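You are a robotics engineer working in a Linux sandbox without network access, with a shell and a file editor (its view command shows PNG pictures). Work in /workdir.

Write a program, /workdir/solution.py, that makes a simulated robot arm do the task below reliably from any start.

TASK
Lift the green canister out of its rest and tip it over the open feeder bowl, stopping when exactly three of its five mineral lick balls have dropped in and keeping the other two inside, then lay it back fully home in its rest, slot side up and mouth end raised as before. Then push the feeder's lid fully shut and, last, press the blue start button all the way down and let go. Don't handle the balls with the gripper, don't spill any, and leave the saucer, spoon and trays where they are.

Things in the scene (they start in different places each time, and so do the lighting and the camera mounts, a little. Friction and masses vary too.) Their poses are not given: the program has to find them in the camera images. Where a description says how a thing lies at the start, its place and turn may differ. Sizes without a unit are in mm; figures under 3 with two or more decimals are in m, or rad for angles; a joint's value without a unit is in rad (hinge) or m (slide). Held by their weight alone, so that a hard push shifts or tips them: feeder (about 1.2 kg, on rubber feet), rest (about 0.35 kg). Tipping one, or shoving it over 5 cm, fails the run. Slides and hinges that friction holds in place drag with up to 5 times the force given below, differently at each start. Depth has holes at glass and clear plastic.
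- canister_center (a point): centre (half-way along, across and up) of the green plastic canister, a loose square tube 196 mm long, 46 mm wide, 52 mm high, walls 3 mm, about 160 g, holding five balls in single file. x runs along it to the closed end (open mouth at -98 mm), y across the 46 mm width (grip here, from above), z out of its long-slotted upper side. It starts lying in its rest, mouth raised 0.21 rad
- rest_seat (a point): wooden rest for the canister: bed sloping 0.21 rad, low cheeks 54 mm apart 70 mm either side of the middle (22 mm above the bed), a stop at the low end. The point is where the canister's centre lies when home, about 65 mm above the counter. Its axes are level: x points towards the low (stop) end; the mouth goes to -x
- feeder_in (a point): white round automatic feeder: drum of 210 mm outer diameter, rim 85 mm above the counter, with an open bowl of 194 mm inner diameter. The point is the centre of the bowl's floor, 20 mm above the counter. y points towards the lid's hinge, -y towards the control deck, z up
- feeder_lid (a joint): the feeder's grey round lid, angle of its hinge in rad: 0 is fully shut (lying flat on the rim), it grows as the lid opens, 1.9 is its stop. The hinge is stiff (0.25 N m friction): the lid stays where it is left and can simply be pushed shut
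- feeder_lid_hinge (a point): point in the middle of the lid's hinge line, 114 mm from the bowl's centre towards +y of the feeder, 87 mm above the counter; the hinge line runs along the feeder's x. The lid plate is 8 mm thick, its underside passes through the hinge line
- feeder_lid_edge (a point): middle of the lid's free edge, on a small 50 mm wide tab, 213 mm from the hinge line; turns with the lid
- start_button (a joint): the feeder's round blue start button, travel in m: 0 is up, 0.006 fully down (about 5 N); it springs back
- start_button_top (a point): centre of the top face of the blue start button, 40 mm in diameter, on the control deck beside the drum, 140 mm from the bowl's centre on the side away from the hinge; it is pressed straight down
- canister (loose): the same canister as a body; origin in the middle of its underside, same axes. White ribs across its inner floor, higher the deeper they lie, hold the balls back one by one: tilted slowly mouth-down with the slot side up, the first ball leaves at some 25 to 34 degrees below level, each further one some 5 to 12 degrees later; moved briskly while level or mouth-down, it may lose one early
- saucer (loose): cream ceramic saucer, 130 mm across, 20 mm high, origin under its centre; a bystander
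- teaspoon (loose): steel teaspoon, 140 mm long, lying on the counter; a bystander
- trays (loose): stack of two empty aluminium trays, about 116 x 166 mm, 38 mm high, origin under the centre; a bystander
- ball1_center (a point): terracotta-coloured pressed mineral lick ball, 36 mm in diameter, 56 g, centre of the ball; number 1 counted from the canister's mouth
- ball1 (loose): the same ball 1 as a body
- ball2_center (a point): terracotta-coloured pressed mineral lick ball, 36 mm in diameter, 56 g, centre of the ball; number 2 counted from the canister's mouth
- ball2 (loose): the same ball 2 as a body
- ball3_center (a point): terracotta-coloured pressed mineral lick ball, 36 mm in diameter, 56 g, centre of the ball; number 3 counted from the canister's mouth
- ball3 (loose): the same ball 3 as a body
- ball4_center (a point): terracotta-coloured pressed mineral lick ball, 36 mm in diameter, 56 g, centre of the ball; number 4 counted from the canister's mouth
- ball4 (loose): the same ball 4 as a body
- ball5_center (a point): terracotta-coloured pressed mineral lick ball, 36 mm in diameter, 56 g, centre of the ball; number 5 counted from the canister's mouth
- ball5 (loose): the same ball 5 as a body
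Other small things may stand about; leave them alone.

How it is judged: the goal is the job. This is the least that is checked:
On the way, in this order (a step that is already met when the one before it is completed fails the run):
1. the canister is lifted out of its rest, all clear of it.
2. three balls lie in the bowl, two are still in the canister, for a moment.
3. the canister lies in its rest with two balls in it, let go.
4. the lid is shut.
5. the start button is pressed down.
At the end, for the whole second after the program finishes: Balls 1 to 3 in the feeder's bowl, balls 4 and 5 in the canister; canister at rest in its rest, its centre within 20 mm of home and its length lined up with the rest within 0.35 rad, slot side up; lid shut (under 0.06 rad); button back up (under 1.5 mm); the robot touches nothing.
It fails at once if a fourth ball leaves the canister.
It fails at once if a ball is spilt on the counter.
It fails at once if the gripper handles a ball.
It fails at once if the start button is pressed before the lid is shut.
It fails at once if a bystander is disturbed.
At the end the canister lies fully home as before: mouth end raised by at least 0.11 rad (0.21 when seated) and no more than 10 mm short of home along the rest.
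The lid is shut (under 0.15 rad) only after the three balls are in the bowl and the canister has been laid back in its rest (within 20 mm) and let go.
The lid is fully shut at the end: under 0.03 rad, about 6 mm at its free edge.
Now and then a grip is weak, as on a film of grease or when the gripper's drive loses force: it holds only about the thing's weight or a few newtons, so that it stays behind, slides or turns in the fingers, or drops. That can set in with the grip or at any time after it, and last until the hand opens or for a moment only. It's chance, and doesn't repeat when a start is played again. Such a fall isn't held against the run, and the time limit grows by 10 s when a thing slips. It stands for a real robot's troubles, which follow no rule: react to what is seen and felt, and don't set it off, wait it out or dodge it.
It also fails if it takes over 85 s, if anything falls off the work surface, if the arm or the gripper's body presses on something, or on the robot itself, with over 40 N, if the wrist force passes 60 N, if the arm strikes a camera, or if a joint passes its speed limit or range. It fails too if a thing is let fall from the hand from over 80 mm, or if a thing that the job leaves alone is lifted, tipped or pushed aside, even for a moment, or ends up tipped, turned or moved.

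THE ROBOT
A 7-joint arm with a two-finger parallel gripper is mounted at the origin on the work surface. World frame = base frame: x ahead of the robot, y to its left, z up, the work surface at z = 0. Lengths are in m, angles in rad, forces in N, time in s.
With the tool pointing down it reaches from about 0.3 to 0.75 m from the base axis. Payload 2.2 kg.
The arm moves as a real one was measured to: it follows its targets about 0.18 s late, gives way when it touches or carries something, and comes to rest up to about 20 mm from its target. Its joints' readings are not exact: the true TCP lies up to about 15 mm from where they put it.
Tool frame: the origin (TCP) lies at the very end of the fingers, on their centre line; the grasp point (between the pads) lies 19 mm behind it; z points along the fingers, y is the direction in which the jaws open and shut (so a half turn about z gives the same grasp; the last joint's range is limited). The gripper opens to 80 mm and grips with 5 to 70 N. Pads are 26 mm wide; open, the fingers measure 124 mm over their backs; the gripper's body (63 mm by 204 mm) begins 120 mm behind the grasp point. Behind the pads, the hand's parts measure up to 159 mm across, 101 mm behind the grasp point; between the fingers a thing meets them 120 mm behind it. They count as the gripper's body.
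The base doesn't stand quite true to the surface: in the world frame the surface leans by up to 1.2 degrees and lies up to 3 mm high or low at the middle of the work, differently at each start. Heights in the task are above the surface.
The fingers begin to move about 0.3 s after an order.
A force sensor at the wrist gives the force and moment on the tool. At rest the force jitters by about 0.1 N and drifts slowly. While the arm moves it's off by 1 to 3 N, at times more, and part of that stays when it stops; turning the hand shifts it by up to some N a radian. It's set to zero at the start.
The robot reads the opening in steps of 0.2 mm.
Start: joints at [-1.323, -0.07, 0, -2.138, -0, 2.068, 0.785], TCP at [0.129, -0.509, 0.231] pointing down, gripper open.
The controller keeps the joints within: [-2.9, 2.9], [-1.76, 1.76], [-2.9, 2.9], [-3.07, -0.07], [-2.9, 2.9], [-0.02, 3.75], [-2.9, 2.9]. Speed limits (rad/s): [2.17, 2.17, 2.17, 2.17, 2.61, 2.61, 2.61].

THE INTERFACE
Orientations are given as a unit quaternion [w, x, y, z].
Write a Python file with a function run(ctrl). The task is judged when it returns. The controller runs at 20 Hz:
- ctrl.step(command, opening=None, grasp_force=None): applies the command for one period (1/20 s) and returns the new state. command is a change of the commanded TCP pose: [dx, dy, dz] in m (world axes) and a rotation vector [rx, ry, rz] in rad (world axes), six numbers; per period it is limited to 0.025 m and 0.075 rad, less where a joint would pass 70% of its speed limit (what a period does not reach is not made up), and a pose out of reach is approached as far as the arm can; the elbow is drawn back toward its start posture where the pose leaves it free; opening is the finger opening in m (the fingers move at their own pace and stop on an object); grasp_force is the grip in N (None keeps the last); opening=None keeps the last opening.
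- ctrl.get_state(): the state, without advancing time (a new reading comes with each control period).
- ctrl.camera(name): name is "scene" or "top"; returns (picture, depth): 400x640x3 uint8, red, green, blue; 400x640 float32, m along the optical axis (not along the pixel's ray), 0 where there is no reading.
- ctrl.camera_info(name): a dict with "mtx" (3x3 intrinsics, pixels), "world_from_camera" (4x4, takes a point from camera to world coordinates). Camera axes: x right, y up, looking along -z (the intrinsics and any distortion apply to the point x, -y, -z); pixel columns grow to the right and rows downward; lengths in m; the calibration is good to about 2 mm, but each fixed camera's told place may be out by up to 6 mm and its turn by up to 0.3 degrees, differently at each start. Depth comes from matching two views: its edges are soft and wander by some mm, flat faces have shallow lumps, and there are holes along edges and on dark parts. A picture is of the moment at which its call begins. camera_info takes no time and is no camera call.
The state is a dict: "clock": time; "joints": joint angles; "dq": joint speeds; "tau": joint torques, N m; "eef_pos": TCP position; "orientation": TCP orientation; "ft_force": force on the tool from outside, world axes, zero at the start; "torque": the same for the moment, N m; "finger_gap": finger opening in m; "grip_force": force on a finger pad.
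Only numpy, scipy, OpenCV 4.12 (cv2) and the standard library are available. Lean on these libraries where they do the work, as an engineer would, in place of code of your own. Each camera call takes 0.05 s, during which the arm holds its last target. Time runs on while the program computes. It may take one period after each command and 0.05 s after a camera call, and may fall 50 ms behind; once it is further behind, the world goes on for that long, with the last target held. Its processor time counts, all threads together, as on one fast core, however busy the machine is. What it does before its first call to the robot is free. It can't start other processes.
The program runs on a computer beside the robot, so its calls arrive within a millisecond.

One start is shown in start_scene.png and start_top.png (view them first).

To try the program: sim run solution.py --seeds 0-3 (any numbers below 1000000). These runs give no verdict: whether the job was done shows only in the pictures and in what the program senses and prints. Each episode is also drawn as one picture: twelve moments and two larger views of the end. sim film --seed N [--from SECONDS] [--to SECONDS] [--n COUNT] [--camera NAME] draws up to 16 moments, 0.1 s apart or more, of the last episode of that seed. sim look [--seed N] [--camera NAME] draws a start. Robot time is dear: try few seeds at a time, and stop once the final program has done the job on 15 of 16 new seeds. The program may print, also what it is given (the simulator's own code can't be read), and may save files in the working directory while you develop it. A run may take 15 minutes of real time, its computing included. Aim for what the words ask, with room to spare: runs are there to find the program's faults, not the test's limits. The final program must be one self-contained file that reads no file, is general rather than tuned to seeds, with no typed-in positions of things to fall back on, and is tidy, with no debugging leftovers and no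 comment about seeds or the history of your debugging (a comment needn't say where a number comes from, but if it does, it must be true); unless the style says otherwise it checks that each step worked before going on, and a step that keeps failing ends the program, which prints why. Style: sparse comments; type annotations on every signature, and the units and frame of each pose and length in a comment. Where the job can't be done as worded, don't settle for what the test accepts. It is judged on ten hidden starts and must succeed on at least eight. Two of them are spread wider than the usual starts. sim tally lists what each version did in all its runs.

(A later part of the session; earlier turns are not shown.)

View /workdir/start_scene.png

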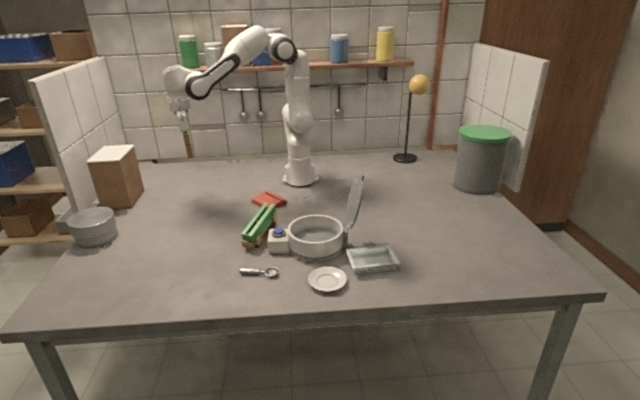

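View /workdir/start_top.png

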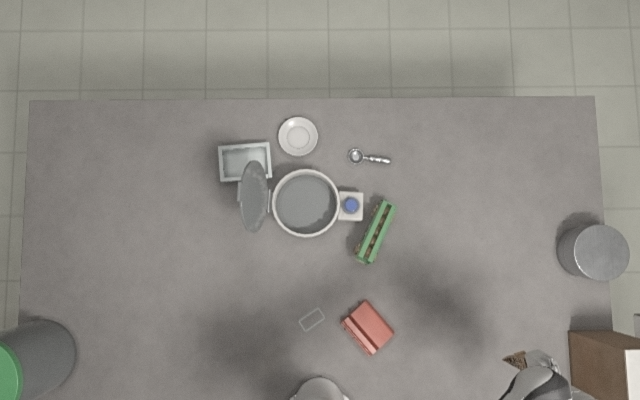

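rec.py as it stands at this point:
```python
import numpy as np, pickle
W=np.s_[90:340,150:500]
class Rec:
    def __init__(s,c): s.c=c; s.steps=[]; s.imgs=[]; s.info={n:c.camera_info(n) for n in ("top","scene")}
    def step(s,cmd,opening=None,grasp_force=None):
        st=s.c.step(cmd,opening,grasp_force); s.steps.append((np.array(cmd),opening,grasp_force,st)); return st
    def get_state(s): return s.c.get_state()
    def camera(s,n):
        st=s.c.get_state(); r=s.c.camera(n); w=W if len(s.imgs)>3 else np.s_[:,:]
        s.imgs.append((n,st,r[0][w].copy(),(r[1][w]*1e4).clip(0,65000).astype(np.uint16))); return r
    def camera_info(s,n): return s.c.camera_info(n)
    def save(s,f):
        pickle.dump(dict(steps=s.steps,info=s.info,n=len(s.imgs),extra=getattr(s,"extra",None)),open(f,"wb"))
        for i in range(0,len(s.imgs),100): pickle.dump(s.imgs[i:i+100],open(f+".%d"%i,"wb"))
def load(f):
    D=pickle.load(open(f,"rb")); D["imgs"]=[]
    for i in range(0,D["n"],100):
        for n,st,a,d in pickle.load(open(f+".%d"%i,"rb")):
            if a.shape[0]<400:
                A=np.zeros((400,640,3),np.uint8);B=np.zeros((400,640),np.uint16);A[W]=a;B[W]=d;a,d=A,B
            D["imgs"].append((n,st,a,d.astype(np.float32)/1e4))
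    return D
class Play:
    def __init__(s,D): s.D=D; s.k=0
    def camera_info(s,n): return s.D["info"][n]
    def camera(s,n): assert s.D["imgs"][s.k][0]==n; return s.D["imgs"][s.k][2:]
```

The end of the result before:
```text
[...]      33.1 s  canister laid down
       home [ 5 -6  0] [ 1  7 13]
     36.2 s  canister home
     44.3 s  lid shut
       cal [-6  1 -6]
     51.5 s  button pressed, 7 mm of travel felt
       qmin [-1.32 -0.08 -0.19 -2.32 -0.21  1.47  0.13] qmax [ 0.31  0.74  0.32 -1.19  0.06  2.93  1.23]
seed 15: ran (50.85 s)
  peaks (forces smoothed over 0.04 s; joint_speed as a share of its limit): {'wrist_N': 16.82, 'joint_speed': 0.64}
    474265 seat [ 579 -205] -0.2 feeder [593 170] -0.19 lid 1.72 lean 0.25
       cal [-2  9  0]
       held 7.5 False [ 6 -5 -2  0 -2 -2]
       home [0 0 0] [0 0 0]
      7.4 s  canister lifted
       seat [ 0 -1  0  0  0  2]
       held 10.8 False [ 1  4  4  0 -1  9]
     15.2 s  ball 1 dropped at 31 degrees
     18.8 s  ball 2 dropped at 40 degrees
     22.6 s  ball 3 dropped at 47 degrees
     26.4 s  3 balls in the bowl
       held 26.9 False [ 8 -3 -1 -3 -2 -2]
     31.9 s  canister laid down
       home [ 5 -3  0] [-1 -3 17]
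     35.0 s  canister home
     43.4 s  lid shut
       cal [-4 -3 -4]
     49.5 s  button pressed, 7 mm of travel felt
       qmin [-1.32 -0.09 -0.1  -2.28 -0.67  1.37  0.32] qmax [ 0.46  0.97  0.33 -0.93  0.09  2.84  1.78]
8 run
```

```bash
cd /workdir; python3 - <<'E'
from rec import *
from scipy.spatial.transform import Rotation as R
np.set_printoptions(precision=1,suppress=True,linewidth=250)
for f,h in (("527356",-.24),("513223",-.43),("500619",-.48),("468011",.11),("490300",-.19),("489735",-.15),("478354",-.32)):
    D=load(f"data/r_{f}.pkl"); S=[s[3] for s in D["steps"]]; g=np.array([s["grip_force"]>50 for s in S])
    a=[i for i in range(1,len(g)-30) if g[i:i+30].all() and not g[i-1]][0]; b=a+np.argmin(g[a:])
    M=R.from_euler("ZY",[h,.21]).as_matrix()
    P=np.array([(s["eef_pos"]-S[a+1]["eef_pos"])@M*1000 for s in S[b-36:b:2]]); F=np.array([(s["ft_force"]-S[b-50]["ft_force"])@M for s in S[b-36:b:2]])
    print(f); print(" x ",P[:,0]); print(" z ",P[:,2]); print(" Fx",F[:,0]); print(" Fz",F[:,2])
E
```

```text
527356
 x  [-21.6 -21.  -20.6 -20.4 -20.4 -20.4 -20.3 -20.3 -20.1 -19.6 -17.9 -15.2 -11.9  -8.4  -6.5  -5.7  -5.7  -5.7]
 z  [6.3 3.  0.9 0.9 0.9 0.9 0.9 0.9 0.9 0.9 0.8 0.8 0.8 0.7 0.6 0.6 0.7 0.7]
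 Fx [-1.3 -0.8 -0.8 -2.2 -2.6 -2.9 -3.4 -3.4 -1.7 -2.5 -2.5 -3.4 -3.9 -2.7 -3.4 -3.6 -2.8 -2.9]
 Fz [0.8 0.3 4.3 4.9 5.6 4.9 4.8 5.5 2.6 3.1 3.8 3.9 4.7 5.  5.3 5.6 4.1 3.3]
513223
 x  [-11.9 -11.2 -10.6 -10.8 -10.8 -10.8 -10.8 -10.6 -10.3  -9.   -6.3  -2.5   1.8   5.2   6.5   6.5   6.5   6.5]
 z  [9.1 6.1 2.9 2.2 2.3 2.3 2.3 2.4 2.7 2.7 2.3 1.9 1.5 1.5 1.5 1.7 1.6 1.6]
 Fx [ 0.  -0.6 -1.1 -2.9 -2.1 -2.1 -2.7 -3.1 -2.  -1.2 -1.6 -1.9 -1.9 -2.  -3.5 -4.4 -4.2 -4. ]
 Fz [ 0.1 -0.8  1.8  4.9  3.9  3.7  3.8  3.3  1.   0.8  1.5  2.   2.7  1.5  3.5  3.5  3.1  3.3]
500619
 x  [ -30.5  -41.   -52.9  -67.   -81.8  -93.4 -101.2 -106.1 -110.  -113.1 -114.7 -114.4 -112.6 -109.5 -102.   -93.9  -89.3  -88.1]
 z  [79.2 76.6 74.  71.5 68.7 66.3 63.6 60.4 57.1 54.2 52.  50.6 50.2 50.8 51.9 52.8 54.3 56.8]
 Fx [ 0.   0.3 -0.3  1.2 -1.9 -1.6  1.   0.9 -1.8 -2.1 -0.4 -0.7 -0.9 -1.4  0.8  0.3  0.7  0.7]
 Fz [-0.9 -2.3 -4.  -1.3 -1.5  0.3  0.6 -0.8 -0.8 -2.4 -2.  -2.2 -1.9 -1.5 -3.1 -1.  -0.2 -0.8]
468011
 x  [-15.3 -14.7 -14.6 -14.4 -14.3 -13.6 -12.   -9.7  -7.1  -4.4  -1.8  -0.1   1.3   2.6   3.5   3.5   3.6   3.5]
 z  [3.8 2.1 2.2 2.3 2.4 2.3 2.2 2.  1.8 1.6 1.4 1.5 1.8 2.  2.1 2.3 2.4 2.3]
 Fx [-0.5 -2.7 -1.8 -1.4 -0.7 -0.6 -1.5 -1.  -0.7 -0.6 -0.8 -1.2 -1.2 -1.  -1.5 -2.  -2.4 -2.3]
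 Fz [-1.1  4.7  2.8  1.9  0.2 -0.2 -0.2  0.1 -0.4  0.3  0.4  0.4 -0.1  0.   1.7  1.5  1.4  1.3]
490300
 x  [-12.8 -12.7 -12.7 -12.7 -12.7 -12.5 -12.  -10.4  -7.8  -4.4  -1.3   1.    2.9   3.5   3.4   3.4   3.4   3.4]
 z  [2.8 1.3 1.3 1.4 1.4 1.5 1.6 1.5 1.2 1.  0.8 0.9 1.  1.4 1.8 2.  2.  2. ]
 Fx [-0.8 -2.6 -2.6 -2.4 -2.8 -1.6 -1.  -1.3 -1.8 -2.  -3.2 -2.9 -2.7 -3.7 -4.3 -4.3 -4.3 -4.4]
 Fz [0.1 5.1 4.9 4.3 3.8 1.8 0.5 0.7 0.4 1.2 2.1 1.5 1.1 2.6 2.5 2.4 2.3 2. ]
489735
 x  [-16.8 -16.3 -16.2 -16.2 -16.2 -16.2 -16.1 -15.9 -15.5 -14.  -11.3  -7.9  -4.6  -1.7   0.2   1.2   1.2   1.3]
 z  [6.3 3.1 1.1 1.1 1.1 1.1 1.1 1.2 1.2 1.1 0.9 0.8 0.8 0.8 0.8 0.8 0.8 0.8]
 Fx [ 0.8 -0.2 -2.4 -1.1 -1.5 -1.7 -2.4 -1.5 -0.2 -1.2 -0.8 -1.1 -0.9 -1.6 -2.2 -2.  -1.6 -1.5]
 Fz [-1.1 -0.5  4.1  3.3  4.   4.   4.4  2.   0.7  1.2  0.4  2.   2.   3.   3.4  3.9  2.1  1.6]
478354
 x  [-13.6 -13.7 -13.5 -13.6 -13.5 -13.5 -13.5 -13.5 -13.3 -12.3  -9.6  -5.9  -2.4   0.6   2.4   3.3   3.4   3.4]
 z  [5.7 3.7 1.3 1.1 1.2 1.2 1.2 1.3 1.4 1.3 1.  1.1 1.3 1.4 1.1 1.  1.  1. ]
 Fx [-0.4 -0.6 -2.6 -1.9 -1.1 -0.7 -1.  -1.5 -0.5 -0.1 -0.9 -2.  -1.7 -0.9 -1.6 -1.9 -1.7 -1.7]
 Fz [0.4 0.3 4.8 4.6 3.1 3.1 3.5 2.9 1.5 1.4 1.4 3.7 2.7 3.3 3.9 4.  2.9 2.8]
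```

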